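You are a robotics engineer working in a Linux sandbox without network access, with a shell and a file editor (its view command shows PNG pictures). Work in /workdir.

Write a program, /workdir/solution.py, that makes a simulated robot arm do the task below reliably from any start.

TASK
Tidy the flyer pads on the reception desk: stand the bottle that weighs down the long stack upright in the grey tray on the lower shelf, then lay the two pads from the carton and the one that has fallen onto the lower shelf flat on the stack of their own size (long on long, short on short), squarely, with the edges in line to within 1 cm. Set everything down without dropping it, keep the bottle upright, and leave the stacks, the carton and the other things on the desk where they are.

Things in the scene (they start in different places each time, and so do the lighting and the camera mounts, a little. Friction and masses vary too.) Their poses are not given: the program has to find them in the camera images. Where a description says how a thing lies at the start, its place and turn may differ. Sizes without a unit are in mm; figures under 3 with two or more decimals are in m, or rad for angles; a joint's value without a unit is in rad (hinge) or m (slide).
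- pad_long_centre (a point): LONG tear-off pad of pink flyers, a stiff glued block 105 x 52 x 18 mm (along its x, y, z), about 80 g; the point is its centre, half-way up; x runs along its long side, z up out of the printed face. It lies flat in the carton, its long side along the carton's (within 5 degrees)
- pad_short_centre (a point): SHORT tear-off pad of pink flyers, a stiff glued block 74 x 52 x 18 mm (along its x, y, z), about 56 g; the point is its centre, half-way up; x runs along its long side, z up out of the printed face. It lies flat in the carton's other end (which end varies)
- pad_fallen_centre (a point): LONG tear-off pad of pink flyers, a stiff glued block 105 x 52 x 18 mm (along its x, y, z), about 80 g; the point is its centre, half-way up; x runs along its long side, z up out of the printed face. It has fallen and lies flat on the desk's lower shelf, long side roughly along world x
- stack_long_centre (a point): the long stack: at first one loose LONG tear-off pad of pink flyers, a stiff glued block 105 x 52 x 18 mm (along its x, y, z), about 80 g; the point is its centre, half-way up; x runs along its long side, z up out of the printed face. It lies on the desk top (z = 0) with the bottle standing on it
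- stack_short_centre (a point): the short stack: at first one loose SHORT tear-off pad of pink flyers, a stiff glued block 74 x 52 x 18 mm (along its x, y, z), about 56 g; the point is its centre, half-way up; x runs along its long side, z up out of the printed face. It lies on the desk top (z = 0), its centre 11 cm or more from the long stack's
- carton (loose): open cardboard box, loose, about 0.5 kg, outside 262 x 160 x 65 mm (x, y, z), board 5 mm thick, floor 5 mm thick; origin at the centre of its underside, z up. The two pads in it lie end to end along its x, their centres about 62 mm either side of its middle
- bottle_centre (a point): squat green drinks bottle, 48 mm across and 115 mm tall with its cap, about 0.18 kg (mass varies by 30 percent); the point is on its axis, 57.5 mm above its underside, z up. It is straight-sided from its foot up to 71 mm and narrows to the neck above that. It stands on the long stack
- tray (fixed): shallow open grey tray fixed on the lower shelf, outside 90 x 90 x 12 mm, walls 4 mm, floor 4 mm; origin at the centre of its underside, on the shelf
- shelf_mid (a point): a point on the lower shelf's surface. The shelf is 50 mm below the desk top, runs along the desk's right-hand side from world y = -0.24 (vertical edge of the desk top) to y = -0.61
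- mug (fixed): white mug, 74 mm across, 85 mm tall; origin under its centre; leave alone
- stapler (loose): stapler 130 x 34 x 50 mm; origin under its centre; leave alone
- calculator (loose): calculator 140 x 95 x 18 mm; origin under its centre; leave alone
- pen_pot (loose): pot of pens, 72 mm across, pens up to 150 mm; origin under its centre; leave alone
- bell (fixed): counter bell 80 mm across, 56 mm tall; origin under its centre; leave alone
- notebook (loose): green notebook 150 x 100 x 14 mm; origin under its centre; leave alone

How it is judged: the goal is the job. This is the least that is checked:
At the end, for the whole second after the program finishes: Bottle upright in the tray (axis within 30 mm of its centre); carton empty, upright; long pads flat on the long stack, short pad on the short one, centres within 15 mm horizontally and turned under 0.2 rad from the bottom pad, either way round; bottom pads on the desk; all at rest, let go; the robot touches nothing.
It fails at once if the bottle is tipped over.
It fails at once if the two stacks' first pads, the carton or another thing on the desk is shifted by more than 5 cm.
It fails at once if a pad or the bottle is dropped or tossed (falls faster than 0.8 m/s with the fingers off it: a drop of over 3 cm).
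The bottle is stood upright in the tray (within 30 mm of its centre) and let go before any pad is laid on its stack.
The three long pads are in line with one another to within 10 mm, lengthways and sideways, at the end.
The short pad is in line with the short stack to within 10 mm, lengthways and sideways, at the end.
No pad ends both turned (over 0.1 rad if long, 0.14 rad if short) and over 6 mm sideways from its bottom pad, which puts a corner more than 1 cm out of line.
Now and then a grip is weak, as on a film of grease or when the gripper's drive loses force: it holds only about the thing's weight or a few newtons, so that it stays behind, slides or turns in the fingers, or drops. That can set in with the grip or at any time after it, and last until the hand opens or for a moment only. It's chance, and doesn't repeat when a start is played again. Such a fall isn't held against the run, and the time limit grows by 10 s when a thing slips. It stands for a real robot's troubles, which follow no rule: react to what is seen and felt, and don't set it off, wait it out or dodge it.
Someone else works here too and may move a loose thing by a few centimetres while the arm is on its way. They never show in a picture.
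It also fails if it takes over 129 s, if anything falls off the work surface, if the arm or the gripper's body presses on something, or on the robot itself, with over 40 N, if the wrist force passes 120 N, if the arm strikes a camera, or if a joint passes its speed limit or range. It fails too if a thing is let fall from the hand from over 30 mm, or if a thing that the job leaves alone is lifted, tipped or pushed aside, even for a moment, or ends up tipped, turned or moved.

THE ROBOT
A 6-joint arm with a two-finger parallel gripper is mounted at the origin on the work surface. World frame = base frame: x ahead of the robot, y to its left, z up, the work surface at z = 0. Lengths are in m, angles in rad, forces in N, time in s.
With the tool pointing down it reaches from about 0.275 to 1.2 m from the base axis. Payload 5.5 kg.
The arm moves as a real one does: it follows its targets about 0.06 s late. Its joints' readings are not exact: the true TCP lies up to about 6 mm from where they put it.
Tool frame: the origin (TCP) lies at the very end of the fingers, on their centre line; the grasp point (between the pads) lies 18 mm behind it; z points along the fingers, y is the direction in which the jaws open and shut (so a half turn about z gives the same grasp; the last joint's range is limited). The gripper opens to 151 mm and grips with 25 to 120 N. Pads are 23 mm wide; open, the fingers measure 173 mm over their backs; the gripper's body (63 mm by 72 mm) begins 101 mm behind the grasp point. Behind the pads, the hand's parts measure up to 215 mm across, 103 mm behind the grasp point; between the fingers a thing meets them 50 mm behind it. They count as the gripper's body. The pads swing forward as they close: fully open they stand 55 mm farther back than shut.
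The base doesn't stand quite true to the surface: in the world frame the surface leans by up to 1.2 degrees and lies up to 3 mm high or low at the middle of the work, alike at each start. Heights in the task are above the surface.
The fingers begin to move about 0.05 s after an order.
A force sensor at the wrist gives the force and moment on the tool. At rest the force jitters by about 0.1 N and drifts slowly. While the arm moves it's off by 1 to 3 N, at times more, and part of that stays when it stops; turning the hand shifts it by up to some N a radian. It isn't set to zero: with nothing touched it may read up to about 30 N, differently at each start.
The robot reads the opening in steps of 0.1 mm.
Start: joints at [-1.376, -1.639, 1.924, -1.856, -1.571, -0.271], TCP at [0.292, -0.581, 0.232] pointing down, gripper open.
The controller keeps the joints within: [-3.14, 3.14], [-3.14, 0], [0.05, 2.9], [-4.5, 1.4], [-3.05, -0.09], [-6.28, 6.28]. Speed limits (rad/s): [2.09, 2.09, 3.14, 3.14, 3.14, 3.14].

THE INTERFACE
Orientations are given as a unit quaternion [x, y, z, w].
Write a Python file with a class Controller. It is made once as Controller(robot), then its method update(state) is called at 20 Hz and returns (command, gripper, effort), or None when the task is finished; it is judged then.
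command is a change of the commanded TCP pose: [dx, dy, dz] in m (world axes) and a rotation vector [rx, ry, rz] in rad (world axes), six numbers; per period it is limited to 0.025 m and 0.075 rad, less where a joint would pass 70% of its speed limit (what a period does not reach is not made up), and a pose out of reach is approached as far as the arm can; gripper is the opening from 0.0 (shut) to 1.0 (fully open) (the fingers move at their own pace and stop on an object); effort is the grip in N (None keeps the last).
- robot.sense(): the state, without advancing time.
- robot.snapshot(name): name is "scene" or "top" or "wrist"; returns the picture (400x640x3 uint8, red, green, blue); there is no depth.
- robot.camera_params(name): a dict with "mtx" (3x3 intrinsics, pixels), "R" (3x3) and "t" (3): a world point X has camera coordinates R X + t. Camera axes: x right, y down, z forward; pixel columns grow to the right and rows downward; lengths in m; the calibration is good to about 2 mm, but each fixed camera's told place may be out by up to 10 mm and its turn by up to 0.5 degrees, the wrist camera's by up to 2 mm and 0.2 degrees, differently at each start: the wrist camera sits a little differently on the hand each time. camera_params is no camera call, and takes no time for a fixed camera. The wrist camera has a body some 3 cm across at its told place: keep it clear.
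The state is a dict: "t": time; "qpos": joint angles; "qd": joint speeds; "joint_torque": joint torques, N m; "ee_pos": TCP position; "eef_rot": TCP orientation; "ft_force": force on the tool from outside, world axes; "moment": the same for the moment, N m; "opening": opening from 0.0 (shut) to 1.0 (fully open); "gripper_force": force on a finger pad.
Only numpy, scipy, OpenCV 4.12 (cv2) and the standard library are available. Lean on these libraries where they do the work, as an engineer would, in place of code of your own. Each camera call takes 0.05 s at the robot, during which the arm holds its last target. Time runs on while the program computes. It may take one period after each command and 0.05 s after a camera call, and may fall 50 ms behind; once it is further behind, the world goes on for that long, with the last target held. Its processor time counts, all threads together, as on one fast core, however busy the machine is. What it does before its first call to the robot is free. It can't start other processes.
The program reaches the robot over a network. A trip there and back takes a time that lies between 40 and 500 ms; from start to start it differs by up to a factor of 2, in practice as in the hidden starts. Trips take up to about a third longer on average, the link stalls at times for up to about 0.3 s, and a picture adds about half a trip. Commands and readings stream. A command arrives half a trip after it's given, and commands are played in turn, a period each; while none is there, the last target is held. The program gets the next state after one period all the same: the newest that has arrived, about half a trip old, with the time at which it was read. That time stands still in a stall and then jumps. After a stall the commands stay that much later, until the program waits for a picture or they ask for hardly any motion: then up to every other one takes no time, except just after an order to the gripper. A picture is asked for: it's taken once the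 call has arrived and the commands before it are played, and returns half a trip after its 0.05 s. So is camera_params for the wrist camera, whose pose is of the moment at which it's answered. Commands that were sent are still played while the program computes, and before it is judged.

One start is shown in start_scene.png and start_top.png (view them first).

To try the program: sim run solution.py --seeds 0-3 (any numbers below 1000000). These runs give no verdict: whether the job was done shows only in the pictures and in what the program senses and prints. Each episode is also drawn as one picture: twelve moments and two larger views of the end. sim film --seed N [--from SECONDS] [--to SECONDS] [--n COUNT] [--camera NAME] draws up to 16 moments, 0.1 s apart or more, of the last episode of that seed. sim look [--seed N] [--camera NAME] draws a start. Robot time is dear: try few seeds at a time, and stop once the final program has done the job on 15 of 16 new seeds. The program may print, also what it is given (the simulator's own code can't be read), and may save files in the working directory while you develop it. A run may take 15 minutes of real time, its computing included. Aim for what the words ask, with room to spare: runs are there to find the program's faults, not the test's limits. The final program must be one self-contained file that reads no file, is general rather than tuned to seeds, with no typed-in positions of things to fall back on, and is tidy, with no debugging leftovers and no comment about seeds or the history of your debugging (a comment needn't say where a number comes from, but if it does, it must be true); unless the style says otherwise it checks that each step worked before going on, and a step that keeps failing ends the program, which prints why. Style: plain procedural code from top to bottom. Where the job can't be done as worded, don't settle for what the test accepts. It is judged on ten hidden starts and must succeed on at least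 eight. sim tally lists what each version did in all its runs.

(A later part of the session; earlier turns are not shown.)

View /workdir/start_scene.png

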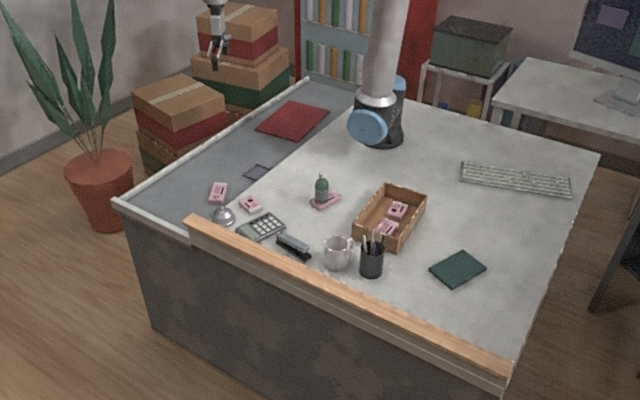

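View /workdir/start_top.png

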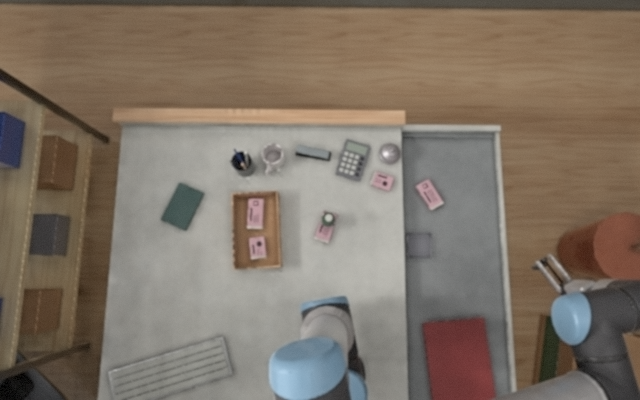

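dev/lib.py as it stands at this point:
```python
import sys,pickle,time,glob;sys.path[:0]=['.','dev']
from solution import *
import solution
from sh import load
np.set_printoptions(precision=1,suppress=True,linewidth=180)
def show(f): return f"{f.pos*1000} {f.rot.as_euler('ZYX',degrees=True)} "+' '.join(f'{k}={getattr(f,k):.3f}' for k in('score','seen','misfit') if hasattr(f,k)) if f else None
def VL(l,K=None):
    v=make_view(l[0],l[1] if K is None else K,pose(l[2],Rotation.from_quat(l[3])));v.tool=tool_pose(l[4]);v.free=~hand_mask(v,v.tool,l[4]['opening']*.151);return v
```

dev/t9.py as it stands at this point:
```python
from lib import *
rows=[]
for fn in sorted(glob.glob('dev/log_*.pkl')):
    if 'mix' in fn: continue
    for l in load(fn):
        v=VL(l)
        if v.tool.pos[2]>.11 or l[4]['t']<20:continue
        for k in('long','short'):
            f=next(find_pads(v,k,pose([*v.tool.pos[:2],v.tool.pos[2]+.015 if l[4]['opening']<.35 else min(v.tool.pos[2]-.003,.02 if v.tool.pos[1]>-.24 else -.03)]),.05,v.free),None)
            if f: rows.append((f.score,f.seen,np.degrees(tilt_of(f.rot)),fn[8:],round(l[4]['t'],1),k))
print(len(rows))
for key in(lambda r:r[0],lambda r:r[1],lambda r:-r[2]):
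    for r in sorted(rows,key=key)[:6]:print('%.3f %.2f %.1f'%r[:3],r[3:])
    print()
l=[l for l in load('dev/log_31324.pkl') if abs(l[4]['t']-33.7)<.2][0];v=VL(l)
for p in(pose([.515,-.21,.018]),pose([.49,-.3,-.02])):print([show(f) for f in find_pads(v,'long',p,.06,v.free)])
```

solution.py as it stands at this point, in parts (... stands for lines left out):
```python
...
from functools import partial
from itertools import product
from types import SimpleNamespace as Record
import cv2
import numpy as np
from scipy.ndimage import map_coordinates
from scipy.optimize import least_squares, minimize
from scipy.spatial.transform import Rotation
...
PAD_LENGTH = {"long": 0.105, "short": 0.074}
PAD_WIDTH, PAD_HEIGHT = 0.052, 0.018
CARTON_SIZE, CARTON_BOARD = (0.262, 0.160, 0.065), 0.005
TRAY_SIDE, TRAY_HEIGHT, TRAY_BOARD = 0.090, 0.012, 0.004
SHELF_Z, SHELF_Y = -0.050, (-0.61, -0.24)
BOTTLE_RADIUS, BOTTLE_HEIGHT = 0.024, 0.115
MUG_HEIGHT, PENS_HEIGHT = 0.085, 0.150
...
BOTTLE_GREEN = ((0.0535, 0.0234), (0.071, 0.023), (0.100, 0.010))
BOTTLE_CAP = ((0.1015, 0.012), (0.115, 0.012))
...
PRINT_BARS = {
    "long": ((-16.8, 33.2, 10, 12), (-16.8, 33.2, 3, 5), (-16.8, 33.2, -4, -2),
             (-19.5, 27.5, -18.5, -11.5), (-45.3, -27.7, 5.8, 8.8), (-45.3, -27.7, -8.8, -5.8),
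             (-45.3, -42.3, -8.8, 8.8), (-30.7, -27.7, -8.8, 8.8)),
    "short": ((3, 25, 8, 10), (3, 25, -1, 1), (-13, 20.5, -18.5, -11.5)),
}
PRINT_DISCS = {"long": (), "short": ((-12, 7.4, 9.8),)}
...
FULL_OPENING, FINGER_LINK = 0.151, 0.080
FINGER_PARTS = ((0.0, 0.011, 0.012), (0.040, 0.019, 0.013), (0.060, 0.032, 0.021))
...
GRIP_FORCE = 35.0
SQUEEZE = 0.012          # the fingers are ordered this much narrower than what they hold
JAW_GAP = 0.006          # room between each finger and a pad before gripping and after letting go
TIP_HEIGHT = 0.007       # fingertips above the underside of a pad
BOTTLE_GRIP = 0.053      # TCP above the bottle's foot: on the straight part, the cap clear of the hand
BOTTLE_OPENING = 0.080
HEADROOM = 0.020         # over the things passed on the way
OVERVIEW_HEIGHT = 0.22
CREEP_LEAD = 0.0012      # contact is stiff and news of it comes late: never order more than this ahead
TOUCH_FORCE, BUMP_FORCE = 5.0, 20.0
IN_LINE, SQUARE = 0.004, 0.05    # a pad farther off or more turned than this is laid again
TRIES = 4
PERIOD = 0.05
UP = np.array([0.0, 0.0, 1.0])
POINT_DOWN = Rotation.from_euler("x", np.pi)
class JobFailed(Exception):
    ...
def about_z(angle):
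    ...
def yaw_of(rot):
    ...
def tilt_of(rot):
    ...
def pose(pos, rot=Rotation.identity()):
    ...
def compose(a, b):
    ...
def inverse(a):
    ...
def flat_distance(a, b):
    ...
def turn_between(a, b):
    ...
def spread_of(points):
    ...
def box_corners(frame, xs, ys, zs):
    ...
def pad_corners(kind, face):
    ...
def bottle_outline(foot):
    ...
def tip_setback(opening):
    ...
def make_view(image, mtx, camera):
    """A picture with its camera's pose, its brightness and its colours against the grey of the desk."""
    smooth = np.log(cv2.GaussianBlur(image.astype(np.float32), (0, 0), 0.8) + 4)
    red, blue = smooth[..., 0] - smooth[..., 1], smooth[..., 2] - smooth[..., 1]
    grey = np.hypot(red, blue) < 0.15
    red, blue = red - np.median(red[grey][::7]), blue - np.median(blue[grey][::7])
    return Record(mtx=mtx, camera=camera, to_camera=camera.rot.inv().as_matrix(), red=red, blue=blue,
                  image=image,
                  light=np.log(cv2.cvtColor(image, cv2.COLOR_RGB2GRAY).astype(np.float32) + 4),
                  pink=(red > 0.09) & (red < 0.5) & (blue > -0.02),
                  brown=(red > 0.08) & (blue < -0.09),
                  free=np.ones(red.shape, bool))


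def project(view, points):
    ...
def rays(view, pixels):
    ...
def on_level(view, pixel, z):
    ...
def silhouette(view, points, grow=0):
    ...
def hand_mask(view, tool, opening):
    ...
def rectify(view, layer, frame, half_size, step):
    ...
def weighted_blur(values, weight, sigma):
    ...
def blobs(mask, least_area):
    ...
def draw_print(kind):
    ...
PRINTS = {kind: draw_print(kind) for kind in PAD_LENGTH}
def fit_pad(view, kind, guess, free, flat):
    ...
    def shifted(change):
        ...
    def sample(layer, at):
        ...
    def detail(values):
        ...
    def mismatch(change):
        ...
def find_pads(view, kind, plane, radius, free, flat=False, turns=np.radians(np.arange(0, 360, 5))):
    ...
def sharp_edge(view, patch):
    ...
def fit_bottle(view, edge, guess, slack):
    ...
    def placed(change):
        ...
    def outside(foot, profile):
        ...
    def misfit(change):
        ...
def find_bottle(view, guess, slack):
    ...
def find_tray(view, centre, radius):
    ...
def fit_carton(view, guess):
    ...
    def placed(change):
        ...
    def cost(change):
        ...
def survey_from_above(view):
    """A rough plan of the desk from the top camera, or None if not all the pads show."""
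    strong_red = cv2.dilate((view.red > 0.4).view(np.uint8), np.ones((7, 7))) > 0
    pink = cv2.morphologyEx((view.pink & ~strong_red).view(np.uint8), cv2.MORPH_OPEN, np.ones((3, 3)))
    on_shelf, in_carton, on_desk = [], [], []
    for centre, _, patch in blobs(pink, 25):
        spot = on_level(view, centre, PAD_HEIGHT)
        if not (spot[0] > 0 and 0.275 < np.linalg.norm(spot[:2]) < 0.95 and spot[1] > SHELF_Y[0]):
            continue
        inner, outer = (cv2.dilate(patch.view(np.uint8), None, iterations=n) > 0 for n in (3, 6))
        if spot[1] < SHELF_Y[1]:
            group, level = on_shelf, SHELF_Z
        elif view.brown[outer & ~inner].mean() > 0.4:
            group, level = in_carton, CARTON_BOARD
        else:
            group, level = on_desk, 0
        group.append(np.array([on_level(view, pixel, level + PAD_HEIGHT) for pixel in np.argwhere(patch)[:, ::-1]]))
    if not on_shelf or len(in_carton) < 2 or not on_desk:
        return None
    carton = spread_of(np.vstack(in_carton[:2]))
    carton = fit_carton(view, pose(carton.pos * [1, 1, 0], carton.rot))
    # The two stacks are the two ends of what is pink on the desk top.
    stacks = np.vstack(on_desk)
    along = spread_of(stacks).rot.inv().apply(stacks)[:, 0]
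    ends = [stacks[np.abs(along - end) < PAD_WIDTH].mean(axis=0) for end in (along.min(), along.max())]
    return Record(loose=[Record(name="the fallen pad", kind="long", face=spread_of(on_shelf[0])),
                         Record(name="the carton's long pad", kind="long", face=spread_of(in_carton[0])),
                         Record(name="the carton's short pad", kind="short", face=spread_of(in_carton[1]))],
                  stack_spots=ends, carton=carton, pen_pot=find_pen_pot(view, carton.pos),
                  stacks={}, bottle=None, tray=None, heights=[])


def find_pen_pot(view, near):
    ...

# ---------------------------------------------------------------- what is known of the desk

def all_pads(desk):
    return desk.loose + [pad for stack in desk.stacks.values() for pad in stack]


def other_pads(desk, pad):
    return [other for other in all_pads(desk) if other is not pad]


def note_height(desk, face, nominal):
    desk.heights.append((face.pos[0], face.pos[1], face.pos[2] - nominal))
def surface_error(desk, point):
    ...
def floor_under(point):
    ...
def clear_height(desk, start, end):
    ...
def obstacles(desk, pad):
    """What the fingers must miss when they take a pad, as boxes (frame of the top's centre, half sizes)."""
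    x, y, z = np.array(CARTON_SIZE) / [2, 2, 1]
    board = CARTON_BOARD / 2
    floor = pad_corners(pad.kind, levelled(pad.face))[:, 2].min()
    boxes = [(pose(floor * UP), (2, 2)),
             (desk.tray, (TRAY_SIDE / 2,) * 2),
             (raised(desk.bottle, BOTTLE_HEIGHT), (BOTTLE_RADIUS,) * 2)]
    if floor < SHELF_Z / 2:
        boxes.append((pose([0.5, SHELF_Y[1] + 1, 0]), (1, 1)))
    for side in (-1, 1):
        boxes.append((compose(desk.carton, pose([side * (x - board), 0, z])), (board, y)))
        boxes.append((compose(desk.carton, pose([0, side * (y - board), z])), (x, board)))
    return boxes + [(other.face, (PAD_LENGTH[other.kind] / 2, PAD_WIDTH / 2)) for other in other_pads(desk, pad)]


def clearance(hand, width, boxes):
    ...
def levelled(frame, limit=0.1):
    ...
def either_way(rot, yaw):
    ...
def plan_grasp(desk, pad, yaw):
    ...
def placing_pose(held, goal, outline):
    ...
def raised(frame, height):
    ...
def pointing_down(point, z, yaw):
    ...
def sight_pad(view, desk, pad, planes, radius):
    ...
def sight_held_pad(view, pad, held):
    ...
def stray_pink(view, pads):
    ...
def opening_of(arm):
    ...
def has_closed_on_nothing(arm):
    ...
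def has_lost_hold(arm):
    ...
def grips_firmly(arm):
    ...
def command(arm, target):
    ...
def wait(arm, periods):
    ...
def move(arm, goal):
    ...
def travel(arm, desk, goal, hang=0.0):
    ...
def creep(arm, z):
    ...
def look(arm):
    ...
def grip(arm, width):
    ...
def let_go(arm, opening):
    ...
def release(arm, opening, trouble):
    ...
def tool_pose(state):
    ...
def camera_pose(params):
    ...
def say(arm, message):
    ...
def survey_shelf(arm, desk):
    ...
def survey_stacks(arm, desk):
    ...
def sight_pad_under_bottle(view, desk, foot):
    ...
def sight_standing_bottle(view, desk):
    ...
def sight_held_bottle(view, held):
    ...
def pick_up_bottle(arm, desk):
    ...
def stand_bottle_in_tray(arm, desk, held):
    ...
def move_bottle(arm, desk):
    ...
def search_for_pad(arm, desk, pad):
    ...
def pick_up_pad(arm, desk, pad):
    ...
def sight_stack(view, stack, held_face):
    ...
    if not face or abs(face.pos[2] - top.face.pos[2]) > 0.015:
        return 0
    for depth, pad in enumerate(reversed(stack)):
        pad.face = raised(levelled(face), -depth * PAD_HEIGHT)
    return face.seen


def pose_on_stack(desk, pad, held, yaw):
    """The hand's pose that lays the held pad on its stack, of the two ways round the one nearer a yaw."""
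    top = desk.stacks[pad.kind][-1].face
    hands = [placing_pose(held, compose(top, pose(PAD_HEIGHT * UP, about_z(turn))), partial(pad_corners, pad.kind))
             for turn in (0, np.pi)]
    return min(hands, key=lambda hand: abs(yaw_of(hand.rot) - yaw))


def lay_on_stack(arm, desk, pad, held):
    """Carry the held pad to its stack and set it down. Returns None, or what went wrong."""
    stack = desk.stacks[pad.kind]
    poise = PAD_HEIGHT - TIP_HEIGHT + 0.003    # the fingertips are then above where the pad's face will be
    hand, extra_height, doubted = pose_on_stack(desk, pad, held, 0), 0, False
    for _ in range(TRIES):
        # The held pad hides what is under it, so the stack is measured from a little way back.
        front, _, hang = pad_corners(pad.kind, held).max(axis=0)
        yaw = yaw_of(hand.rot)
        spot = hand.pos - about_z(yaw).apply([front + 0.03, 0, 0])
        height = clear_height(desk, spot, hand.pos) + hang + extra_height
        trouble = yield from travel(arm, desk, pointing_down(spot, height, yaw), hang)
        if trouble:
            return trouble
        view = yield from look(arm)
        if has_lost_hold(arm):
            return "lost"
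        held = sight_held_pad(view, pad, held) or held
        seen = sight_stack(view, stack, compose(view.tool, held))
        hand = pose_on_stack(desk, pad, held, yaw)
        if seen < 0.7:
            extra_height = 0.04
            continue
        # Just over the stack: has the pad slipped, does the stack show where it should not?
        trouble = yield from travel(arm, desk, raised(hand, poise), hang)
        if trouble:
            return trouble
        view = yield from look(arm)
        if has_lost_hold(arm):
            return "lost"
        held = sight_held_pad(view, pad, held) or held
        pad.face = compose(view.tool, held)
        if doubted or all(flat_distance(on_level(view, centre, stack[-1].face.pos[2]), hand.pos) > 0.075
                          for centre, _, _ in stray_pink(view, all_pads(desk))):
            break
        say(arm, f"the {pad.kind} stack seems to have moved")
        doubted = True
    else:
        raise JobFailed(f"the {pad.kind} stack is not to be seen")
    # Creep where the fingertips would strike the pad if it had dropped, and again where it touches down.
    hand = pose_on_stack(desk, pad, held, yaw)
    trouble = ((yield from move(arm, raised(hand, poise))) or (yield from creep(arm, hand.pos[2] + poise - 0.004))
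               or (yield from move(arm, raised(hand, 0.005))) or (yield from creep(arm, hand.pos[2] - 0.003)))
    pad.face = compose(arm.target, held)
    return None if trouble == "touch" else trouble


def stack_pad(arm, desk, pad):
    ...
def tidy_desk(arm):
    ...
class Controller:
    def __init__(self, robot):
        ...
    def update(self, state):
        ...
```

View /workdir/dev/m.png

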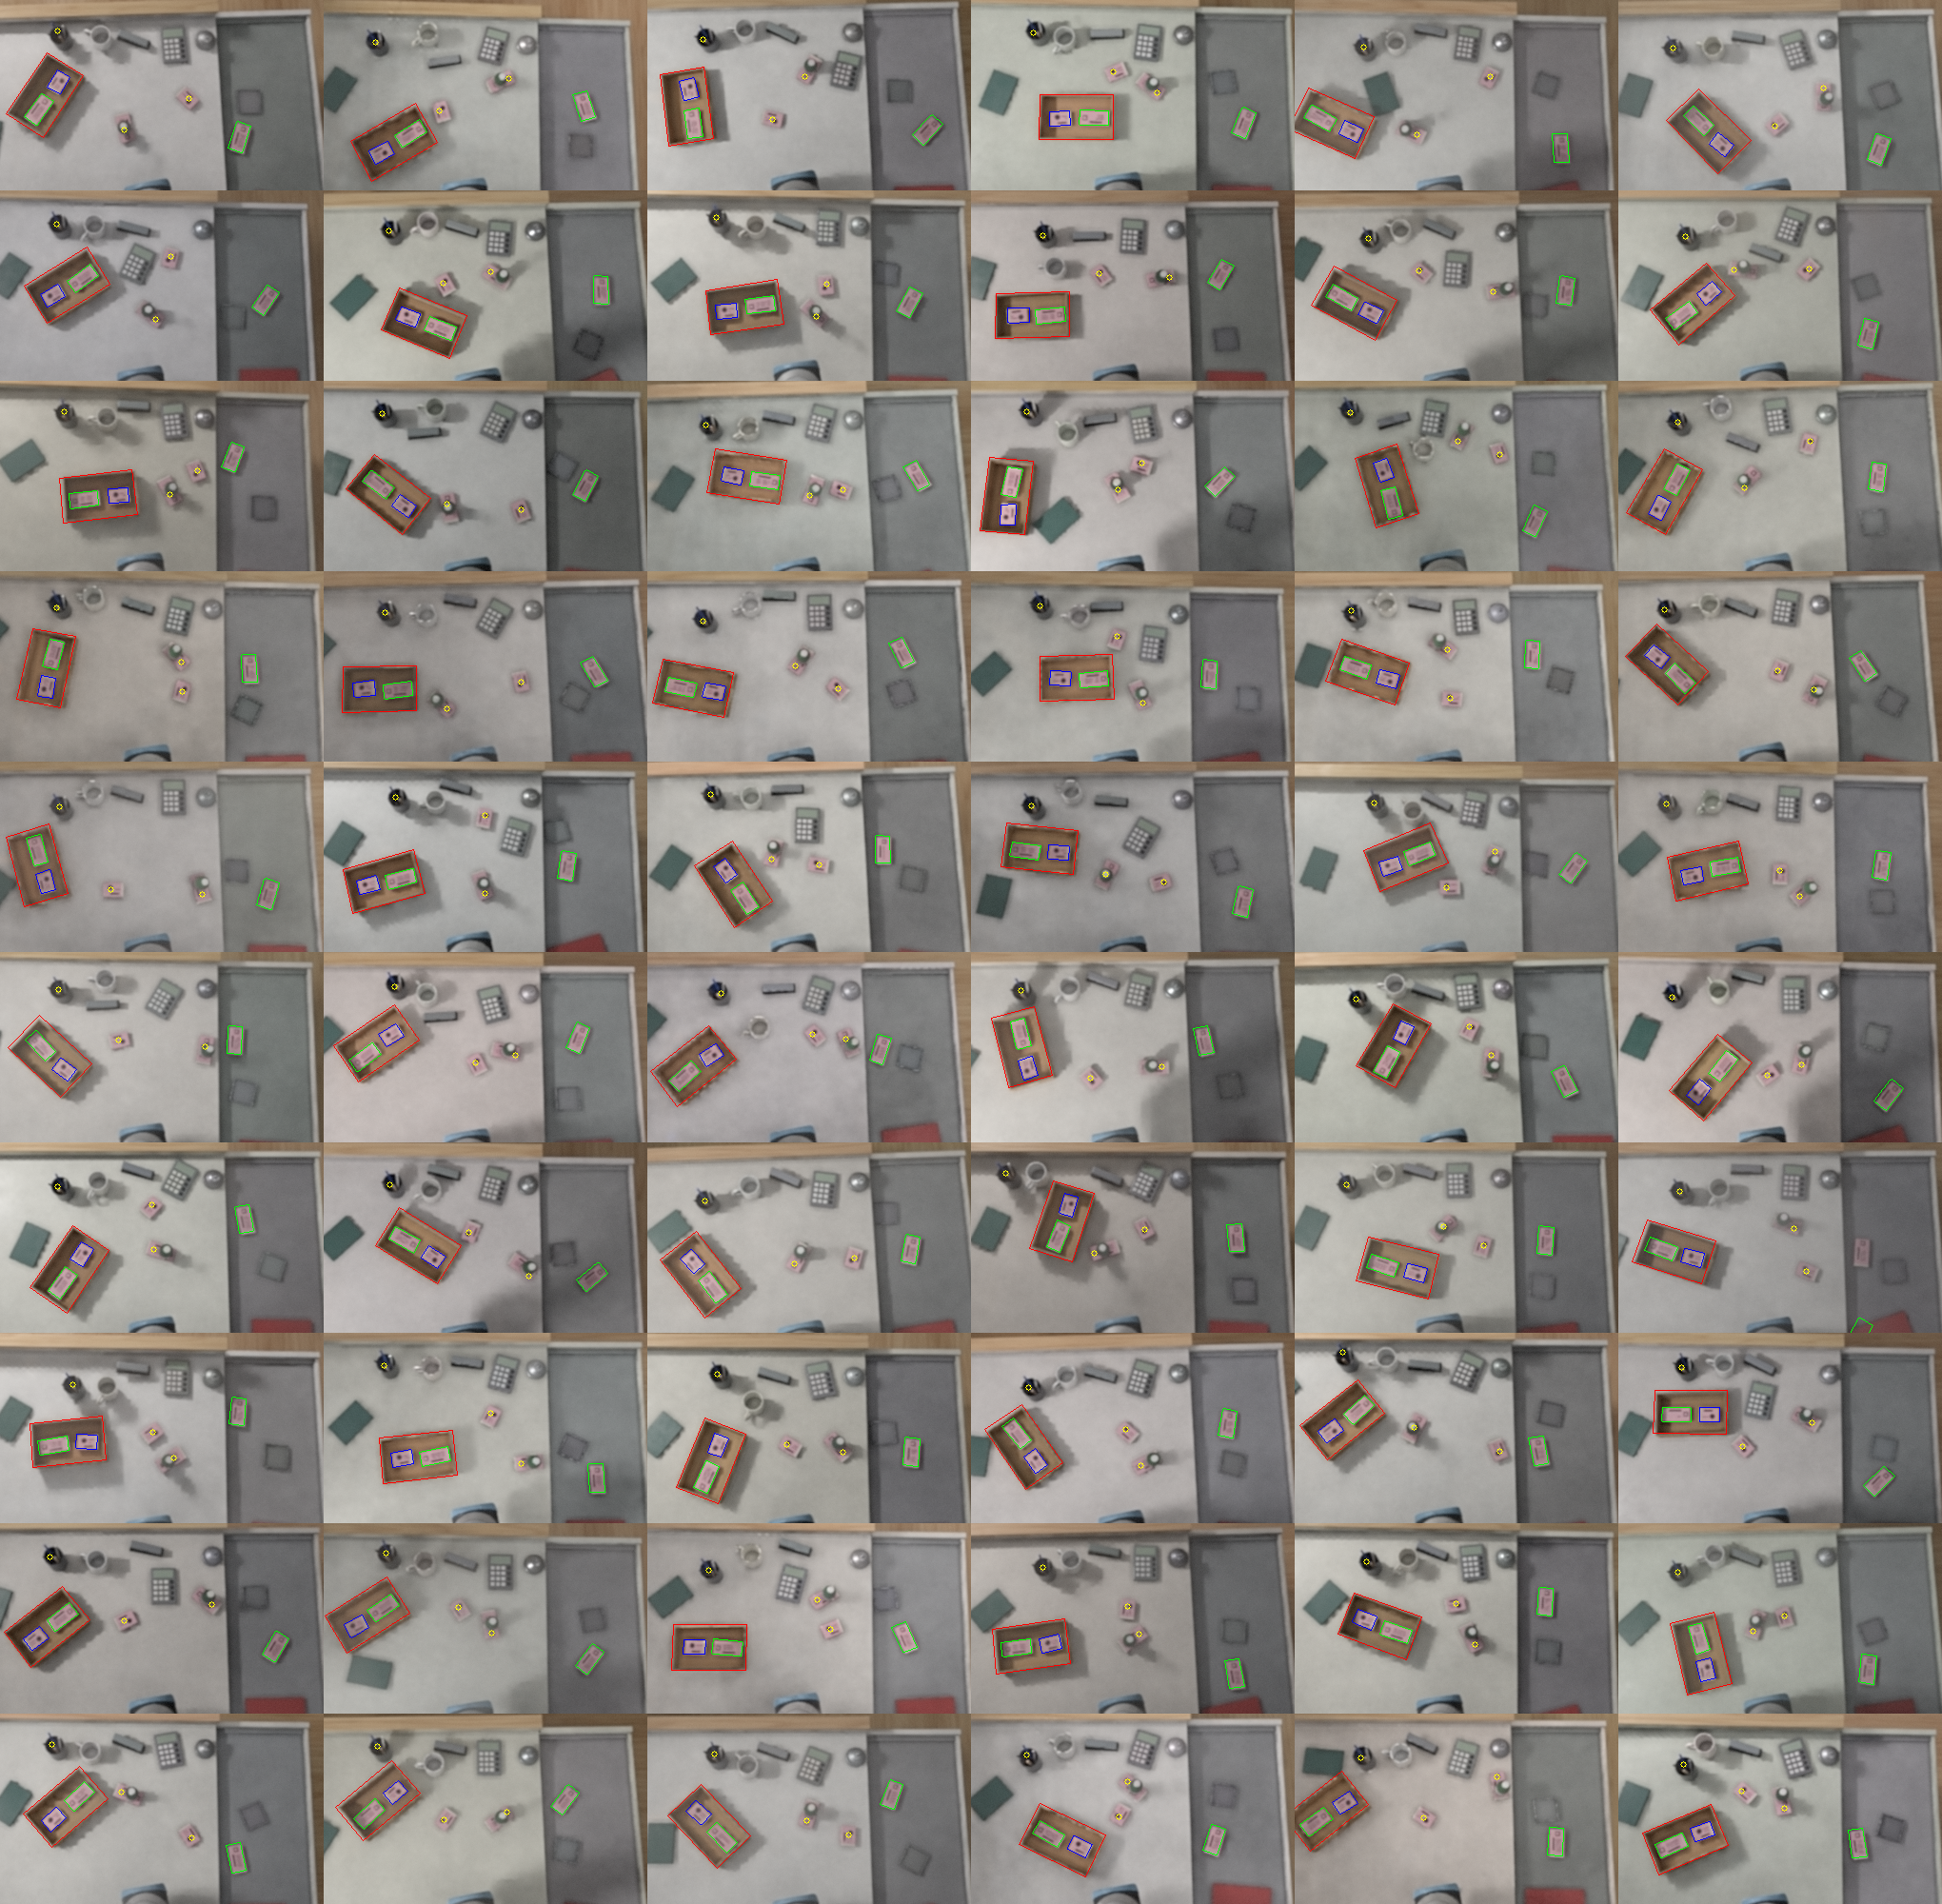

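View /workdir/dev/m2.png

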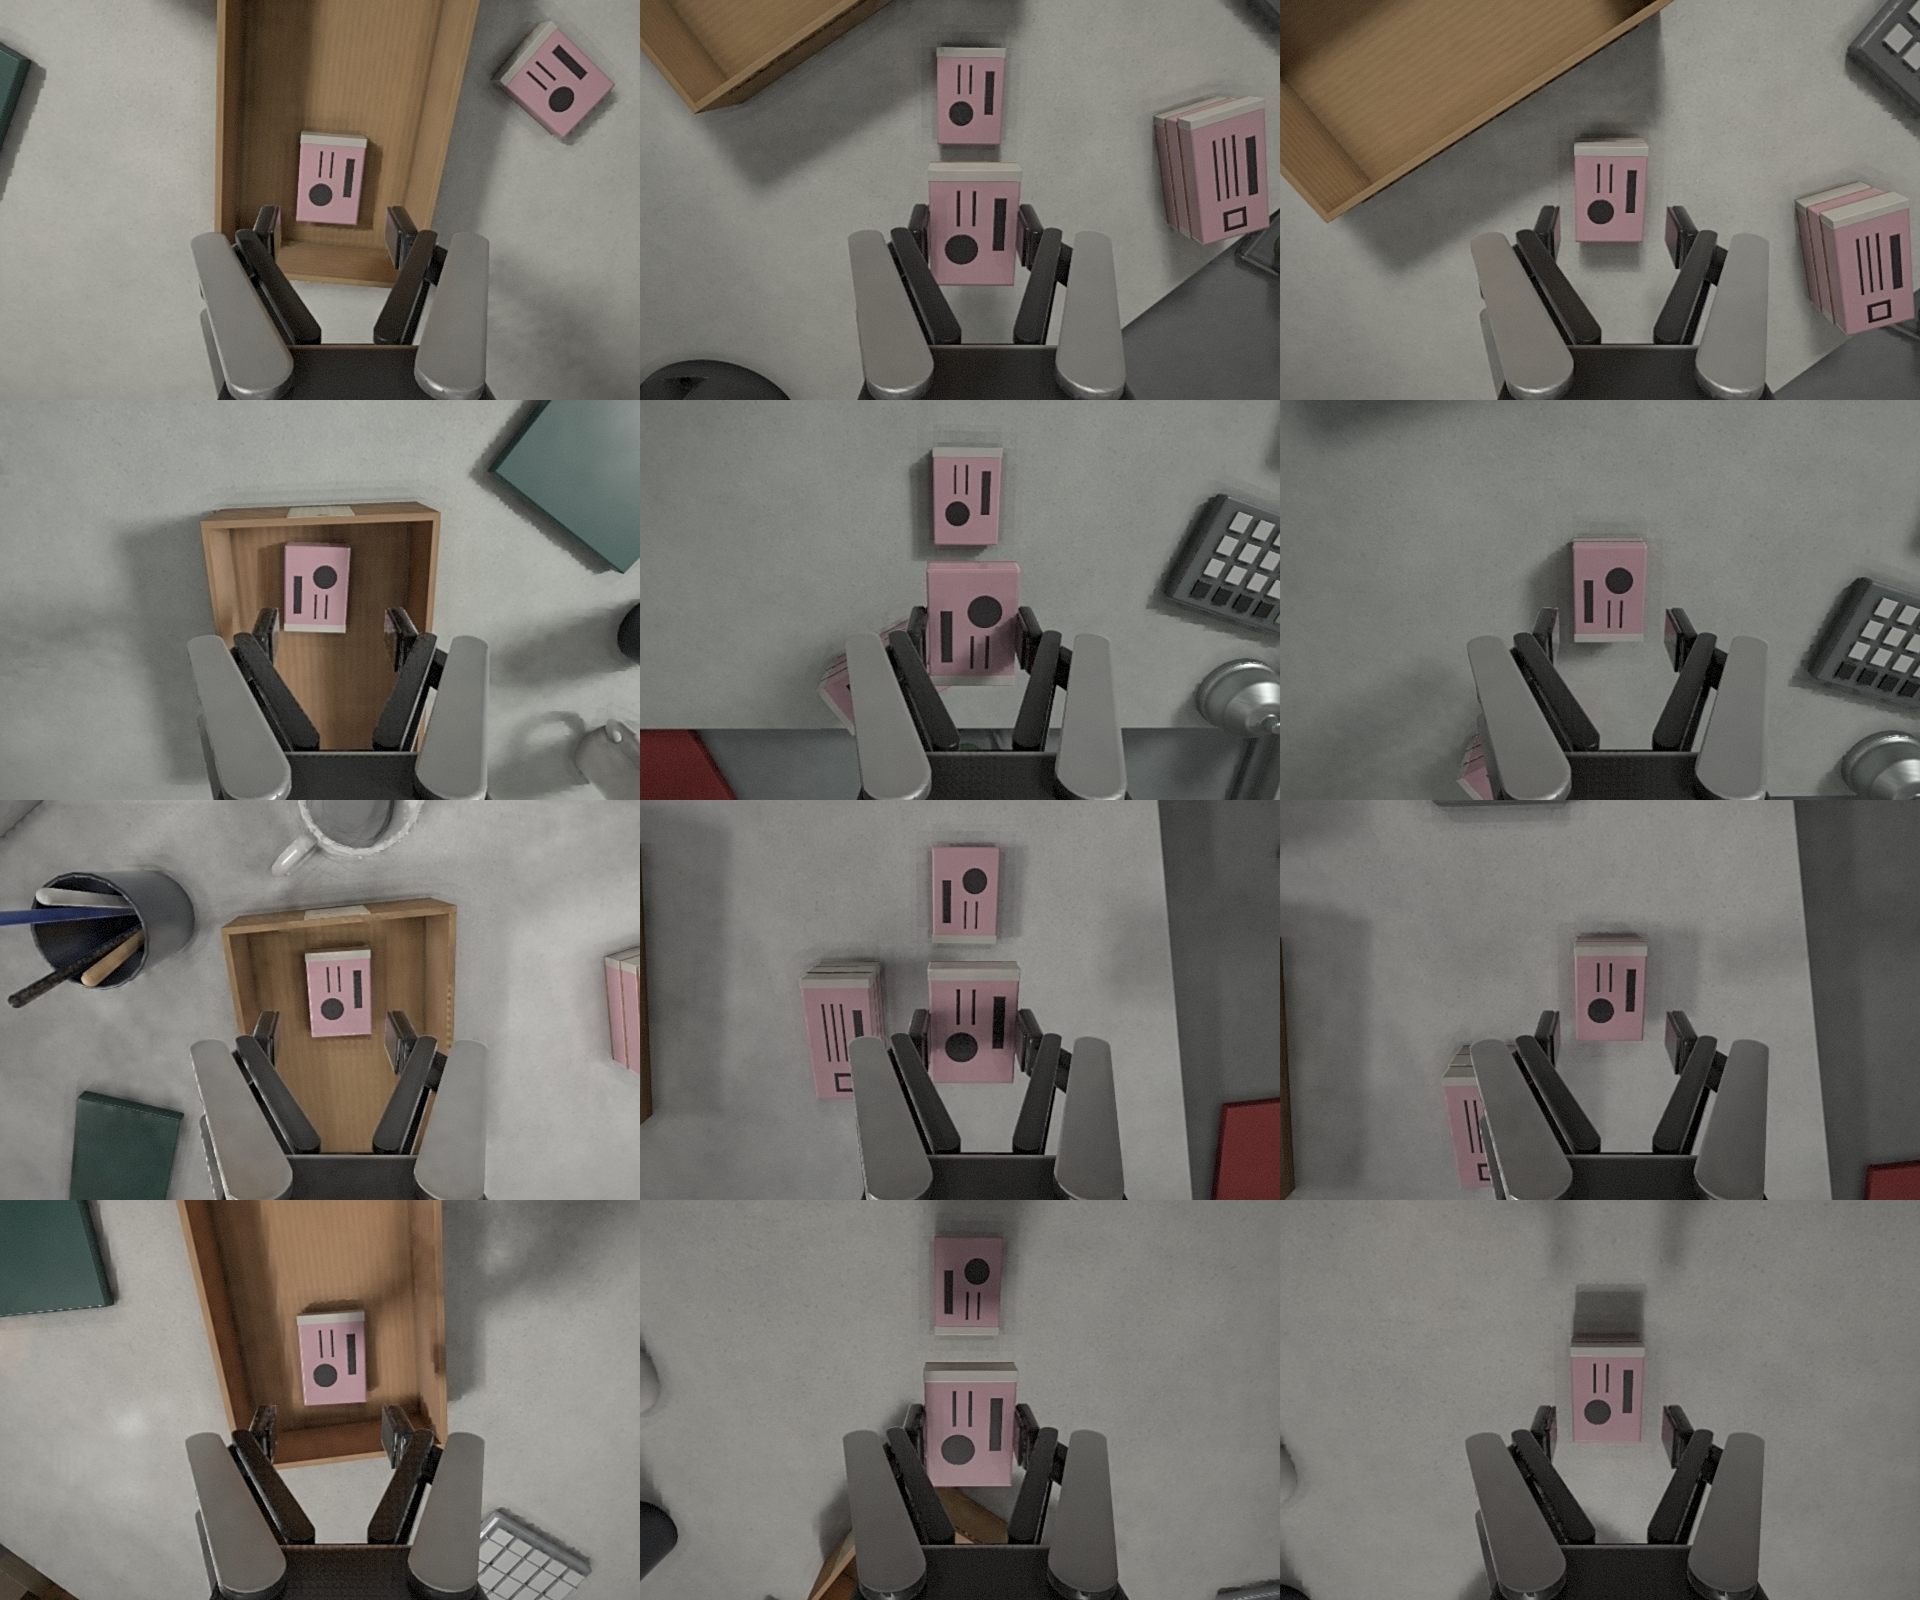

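```bash
cd /workdir; cat > dev/t10.py <<'E'
from lib import *
np.set_printoptions(precision=2)
p=pickle.load(open(glob.glob('dev/ex_*.pkl')[0],'rb'))[0][2]
R=[]
for i in range(90):
    im=cv2.imread(f'dev/top/{i}.png');v=make_view(im[...,::-1].copy(),p['mtx'],camera_pose(p))
    d=survey_from_above(v)
    sr=cv2.dilate((v.red>0.4).view(np.uint8),np.ones((7,7)))>0
    pink=cv2.morphologyEx((v.pink&~sr).view(np.uint8),cv2.MORPH_OPEN,np.ones((3,3)))
    sh=[];ca=[];de=[]
    for c,a,m in blobs(pink,25):
        s=on_level(v,c,.018)
        if not(s[0]>0 and .275<np.hypot(*s[:2])<.95 and s[1]>-.61):continue
        i3,i6=(cv2.dilate(m.view(np.uint8),None,iterations=n)>0 for n in(3,6));b=v.brown[i6&~i3].mean()
        (sh if s[1]<-.24 else ca if b>.4 else de).append((int(a),round(float(np.median(v.red[m])),2),round(float(np.median(v.blue[m])),3),round(float(b),2)))
    if len(sh)>1 or len(ca)!=2 or len(de)>3:print(i,sh,ca,de)
    R.append((sh[-1][0],ca[0][0],ca[1][0],ca[0][0]/ca[1][0],min(c[3] for c in ca),max(c[3] for c in de),min(c[1] for c in ca+de),sum(c[0] for c in de)))
print(np.min(R,0),np.max(R,0),np.argmin(R,0),np.argmax(R,0))
E
python3 dev/t10.py
```

```text
20 [(476, 0.14, 0.081, 0.0), (220, 0.25, 0.044, 0.0)] [(465, 0.19, 0.076, 0.98), (325, 0.19, 0.07, 1.0)] [(282, 0.16, 0.081, 0.0), (133, 0.14, 0.065, 0.0), (96, 0.13, 0.06, 0.0)]
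71 [(462, 0.29, 0.013, 0.0), (425, 0.13, 0.047, 0.0)] [(466, 0.15, 0.038, 0.64), (282, 0.16, 0.034, 0.96)] [(226, 0.12, 0.038, 0.0), (77, 0.1, 0.03, 0.0)]
[220.   361.   235.     1.3    0.64   0.     0.1  303.  ] [608.   533.   384.     1.65   1.     0.07   0.17 621.  ] [20 57 57 13 71  0 63 71] [89 42 42 71 14 67 89 43]
```

```bash
cd /workdir; python3 - <<'E'
exec(open('/workdir/dev/ed.py').read())
rep("pink=(red > 0.09)","pink=(red > 0.075)")
rep('''        if spot[1] < SHELF_Y[1]:
            group, level = on_shelf''','''        if spot[1] < SHELF_Y[1]:
            if np.mean(view.blue[patch]) < 0.2 * np.mean(view.red[patch]):
                continue    # red rather than pink
            group, level = on_shelf''')
save()
E
sed -i 's/    if len(sh)>1/    if not d or flat_distance(*d.stack_spots)<.07: print("BAD",i)\n    if len(sh)>1/' dev/t10.py; python3 dev/t10.py; python3 dev/t9.py | head -8
cat > dev/hook.py <<'E'
_pos=G['pose_on_stack']
def pose_on_stack(d,p,h,y):
    r=_pos(d,p,h,y);b=G['obstacles'](d,p)
    P('PLACEROOM',p.kind,round(G['clearance'](r,.052,b[3:7] if len(b)==7+len(G['other_pads'](d,p)) else b[4:8])*1000,1));return r
G['pose_on_stack']=pose_on_stack
E
sim run dev/wrap.py --seeds 37,58,67,71 > dev/o5.txt; grep -vE "LOOK|fit_pad|plan_grasp|find_|creep None|387.5|printed|sight_held" dev/o5.txt | awk '/PLACEROOM/{printf "%s:%s ",$3,$4;next}{print}'
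```

```text
14 [(579, 0.17, 0.043, 0.0)] [(383, 0.19, 0.041, 1.0), (277, 0.17, 0.035, 1.0)] [(333, 0.15, 0.042, 0.0), (143, 0.13, 0.033, 0.0), (134, 0.13, 0.029, 0.0), (27, 0.13, 0.016, 0.02)]
20 [(521, 0.14, 0.08, 0.0), (235, 0.23, 0.045, 0.0)] [(465, 0.19, 0.076, 0.98), (325, 0.19, 0.07, 1.0)] [(312, 0.15, 0.078, 0.0), (157, 0.13, 0.06, 0.0), (119, 0.12, 0.055, 0.0)]
71 [(493, 0.28, 0.014, 0.0), (481, 0.13, 0.046, 0.0)] [(484, 0.15, 0.037, 0.62), (294, 0.16, 0.033, 0.97)] [(272, 0.12, 0.037, 0.0), (139, 0.09, 0.027, 0.0)]
[235.   361.   235.     1.29   0.62   0.     0.09 411.  ] [662.   558.   384.     1.65   1.     0.08   0.16 707.  ] [20 57 57 13 71  0 18 71] [89 42 42 71 14 67 89 43]
96
0.925 0.37 0.1 ('31324.pkl', 62.0, 'short')
0.942 0.93 2.2 ('69830.pkl', 63.3, 'short')
0.943 0.94 1.7 ('69830.pkl', 65.5, 'short')
0.956 0.98 1.9 ('5137.pkl', 65.2, 'short')
0.957 0.95 2.2 ('53166.pkl', 56.2, 'short')
0.957 0.94 1.5 ('69830.pkl', 47.7, 'long')

seed 37: ran (75.0 s, 3.41 s of it while the program computed)
  peaks (forces smoothed over 0.04 s; joint_speed as a share of its limit): {'wrist_N': 21.14, 'joint_speed': 0.46}
    /workdir/dev/log_85667.pkl
       [19.6] creep touch z-goal 17.8 [-0.4  1.6  9.3]
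      21.2 s  the bottle stands in the tray, 1 mm off its centre
long:103.8 long:105.2 long:105.2        [34.8] creep touch z-goal 3.6 [-3.3  0.4 10.7]
      36.4 s  the fallen pad lies 0.1 mm along, 0.3 mm across and -0.002 rad turned from the one below
long:117.2 long:119.8 long:119.8        [49.6] creep touch z-goal 4.1 [-3.6  1.2 11.4]
      51.1 s  the carton's long pad lies -0.2 mm along, 0.2 mm across and 0.001 rad turned from the one below
short:19.4        [56.0] GRIPFORCE 12.065506428480148 51.59533819628648
      56.4 s  trouble with the carton's short pad: lost
short:18.7        [59.8] GRIPFORCE 35.65408229827881 50.5229177718833
short:20.2       64.2 s  the short stack seems to have moved
short:20.4 short:20.4        [71.5] creep touch z-goal 5.5 [-4.4 -0.1 13.5]
      73.0 s  the carton's short pad lies 0.1 mm along, 0.2 mm across and -0.001 rad turned from the one below
      73.4 s  done
seed 58: ran (66.12 s, 3.45 s of it while the program computed)
  peaks (forces smoothed over 0.04 s; joint_speed as a share of its limit): {'wrist_N': 25.81, 'joint_speed': 0.56}; upsets: ['pad_fallen was moved 17 mm at 4.4 s']
    /workdir/dev/log_71704.pkl
       [18.6] creep touch z-goal 15.4 [-0.9  0.8  4.9]
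      20.3 s  the bottle stands in the tray, 1 mm off its centre
long:89.4 long:91.5 long:91.4        [33.9] creep touch z-goal 3.5 [-2.6  1.1  7.1]
      35.4 s  the fallen pad lies -0.2 mm along, -0.0 mm across and -0.001 rad turned from the one below
long:110.9 long:113.1 long:113.1        [48.2] creep touch z-goal 5.4 [-2.4  1.4  6.5]
      49.7 s  the carton's long pad lies 0.2 mm along, 0.2 mm across and 0.001 rad turned from the one below
short:15.9 short:16.4 short:16.3        [62.6] creep touch z-goal 4.0 [-4.7  1.1 12.3]
      64.0 s  the carton's short pad lies 0.3 mm along, 0.3 mm across and -0.002 rad turned from the one below
      64.6 s  done
seed 67: ran (81.55 s, 3.2 s of it while the program computed)
  peaks (forces smoothed over 0.04 s; joint_speed as a share of its limit): {'wrist_N': 28.62, 'joint_speed': 0.53}
    /workdir/dev/log_26686.pkl
       [12.6] GRIPFORCE 13.054316645411745 46.829025198939
      17.8 s  no good hold of the bottle
       [21.3] GRIPFORCE 36.29316263424698 45.63744694960213
       [26.3] GRIPFORCE 18.090893025510013 46.47155172413794
       [26.3] GRIPFORCE 41.878015799175046 44.92250000000001
       [27.2] creep touch z-goal 19.1 [-1.   1.8 10.3]
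      28.9 s  the bottle stands in the tray, 1 mm off its centre
long:211.8 long:212.2 long:212.3        [44.4] creep touch z-goal 4.3 [-4.4  4.6 15.5]
      46.0 s  the fallen pad lies -0.4 mm along, -0.4 mm across and 0.001 rad turned from the one below
long:200.0 long:199.8 long:199.8        [62.4] creep touch z-goal 2.7 [-7.1  5.8 19.7]
      64.0 s  the carton's long pad lies 0.0 mm along, -0.1 mm across and 0.001 rad turned from the one below
short:37.5 short:37.1 short:37.0        [78.0] creep touch z-goal 4.8 [-4.8  1.8 13. ]
      79.5 s  the carton's short pad lies 0.3 mm along, 0.1 mm across and -0.006 rad turned from the one below
      80.0 s  done
seed 71: ran (74.99 s, 2.97 s of it while the program computed)
  peaks (forces smoothed over 0.04 s; joint_speed as a share of its limit): {'wrist_N': 25.13, 'joint_speed': 0.6}; upsets: ['pad_fallen was moved 26 mm at 3.7 s']
    /workdir/dev/log_62093.pkl
       [23.1] creep touch z-goal 11.6 [-0.7  0.8  5.3]
      24.9 s  the bottle stands in the tray, 1 mm off its centre
long:198.3 long:198.8 long:198.8        [38.3] creep touch z-goal 5.0 [-4.9  0.7 14.1]
      40.0 s  the fallen pad lies 0.0 mm along, -0.0 mm across and -0.000 rad turned from the one below
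long:187.2 long:186.3 long:186.4        [56.0] creep touch z-goal 2.4 [-5.6  1.1 12.8]
      57.6 s  the carton's long pad lies -0.0 mm along, 0.2 mm across and -0.000 rad turned from the one below
short:311.9 short:313.3 short:312.9        [71.4] creep touch z-goal 6.0 [-3.9  1.9 11.6]
      73.0 s  the carton's short pad lies 0.1 mm along, 0.3 mm across and -0.004 rad turned from the one below
      73.4 s  done
seed 37 drawn, picture: /workdir/pics/film_27_37.png
seed 58 drawn, picture: /workdir/pics/film_27_58.png
seed 67 drawn, picture: /workdir/pics/film_27_67.png
seed 71 drawn, picture: /workdir/pics/film_27_71.png
4 run
Traceback (most recent call last):
  File "/workdir/dev/t9.py", line 15, in <module>
    l=[l for l in load('dev/log_31324.pkl') if abs(l[4]['t']-33.7)<.2][0];v=VL(l)
      ~~~~~~~~~~~~~~~~~~~~~~~~~~~~~~~~~~~~~~~~~~~~~~~~~~~~~~~~~~~~~~~~^^^
IndexError: list index out of range
```

```bash
cd /workdir; rm dev/hook.py; grep -B4 "seems to" dev/o5.txt; python3 - <<'E'
import sys;sys.path.insert(0,'dev')
from lib import *
L=load('dev/log_85667.pkl');l=min(L,key=lambda l:abs(l[4]['t']-64.2));v=VL(l)
a=v.image[...,::-1].copy();b=a.copy();b[v.pink&v.free]=(255,0,255)
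L=load('dev/log_62093.pkl');o=[]
for l in L[-5:-3]:
    v=VL(l);c=v.image[...,::-1].copy();cv2.drawContours(c,cv2.findContours((v.pink&v.free).view(np.uint8),1,1)[0],-1,(0,255,0));o.append(c)
cv2.imwrite('dev/m.png',np.vstack([np.hstack([a,b]),np.hstack(o)]))
E
```

View /workdir/dev/m.png

```text
       [62.2] PLACEROOM short 20.2
       [64.2] LOOK 23 [562.1 154.2  28.7] [  28.8    0.  -180. ]  drift [-0.  0. -0.] open 50.4 36
       [64.2] fit_pad short [561.6 155.6  44.7] [-150.9    0.6   -0.2] score=0.970 seen=0.932
       [64.2] sight_held_pad  [  0.2  -1.5 -15.9] [179.7  -0.6 179.8] 
      64.2 s  the short stack seems to have moved
```

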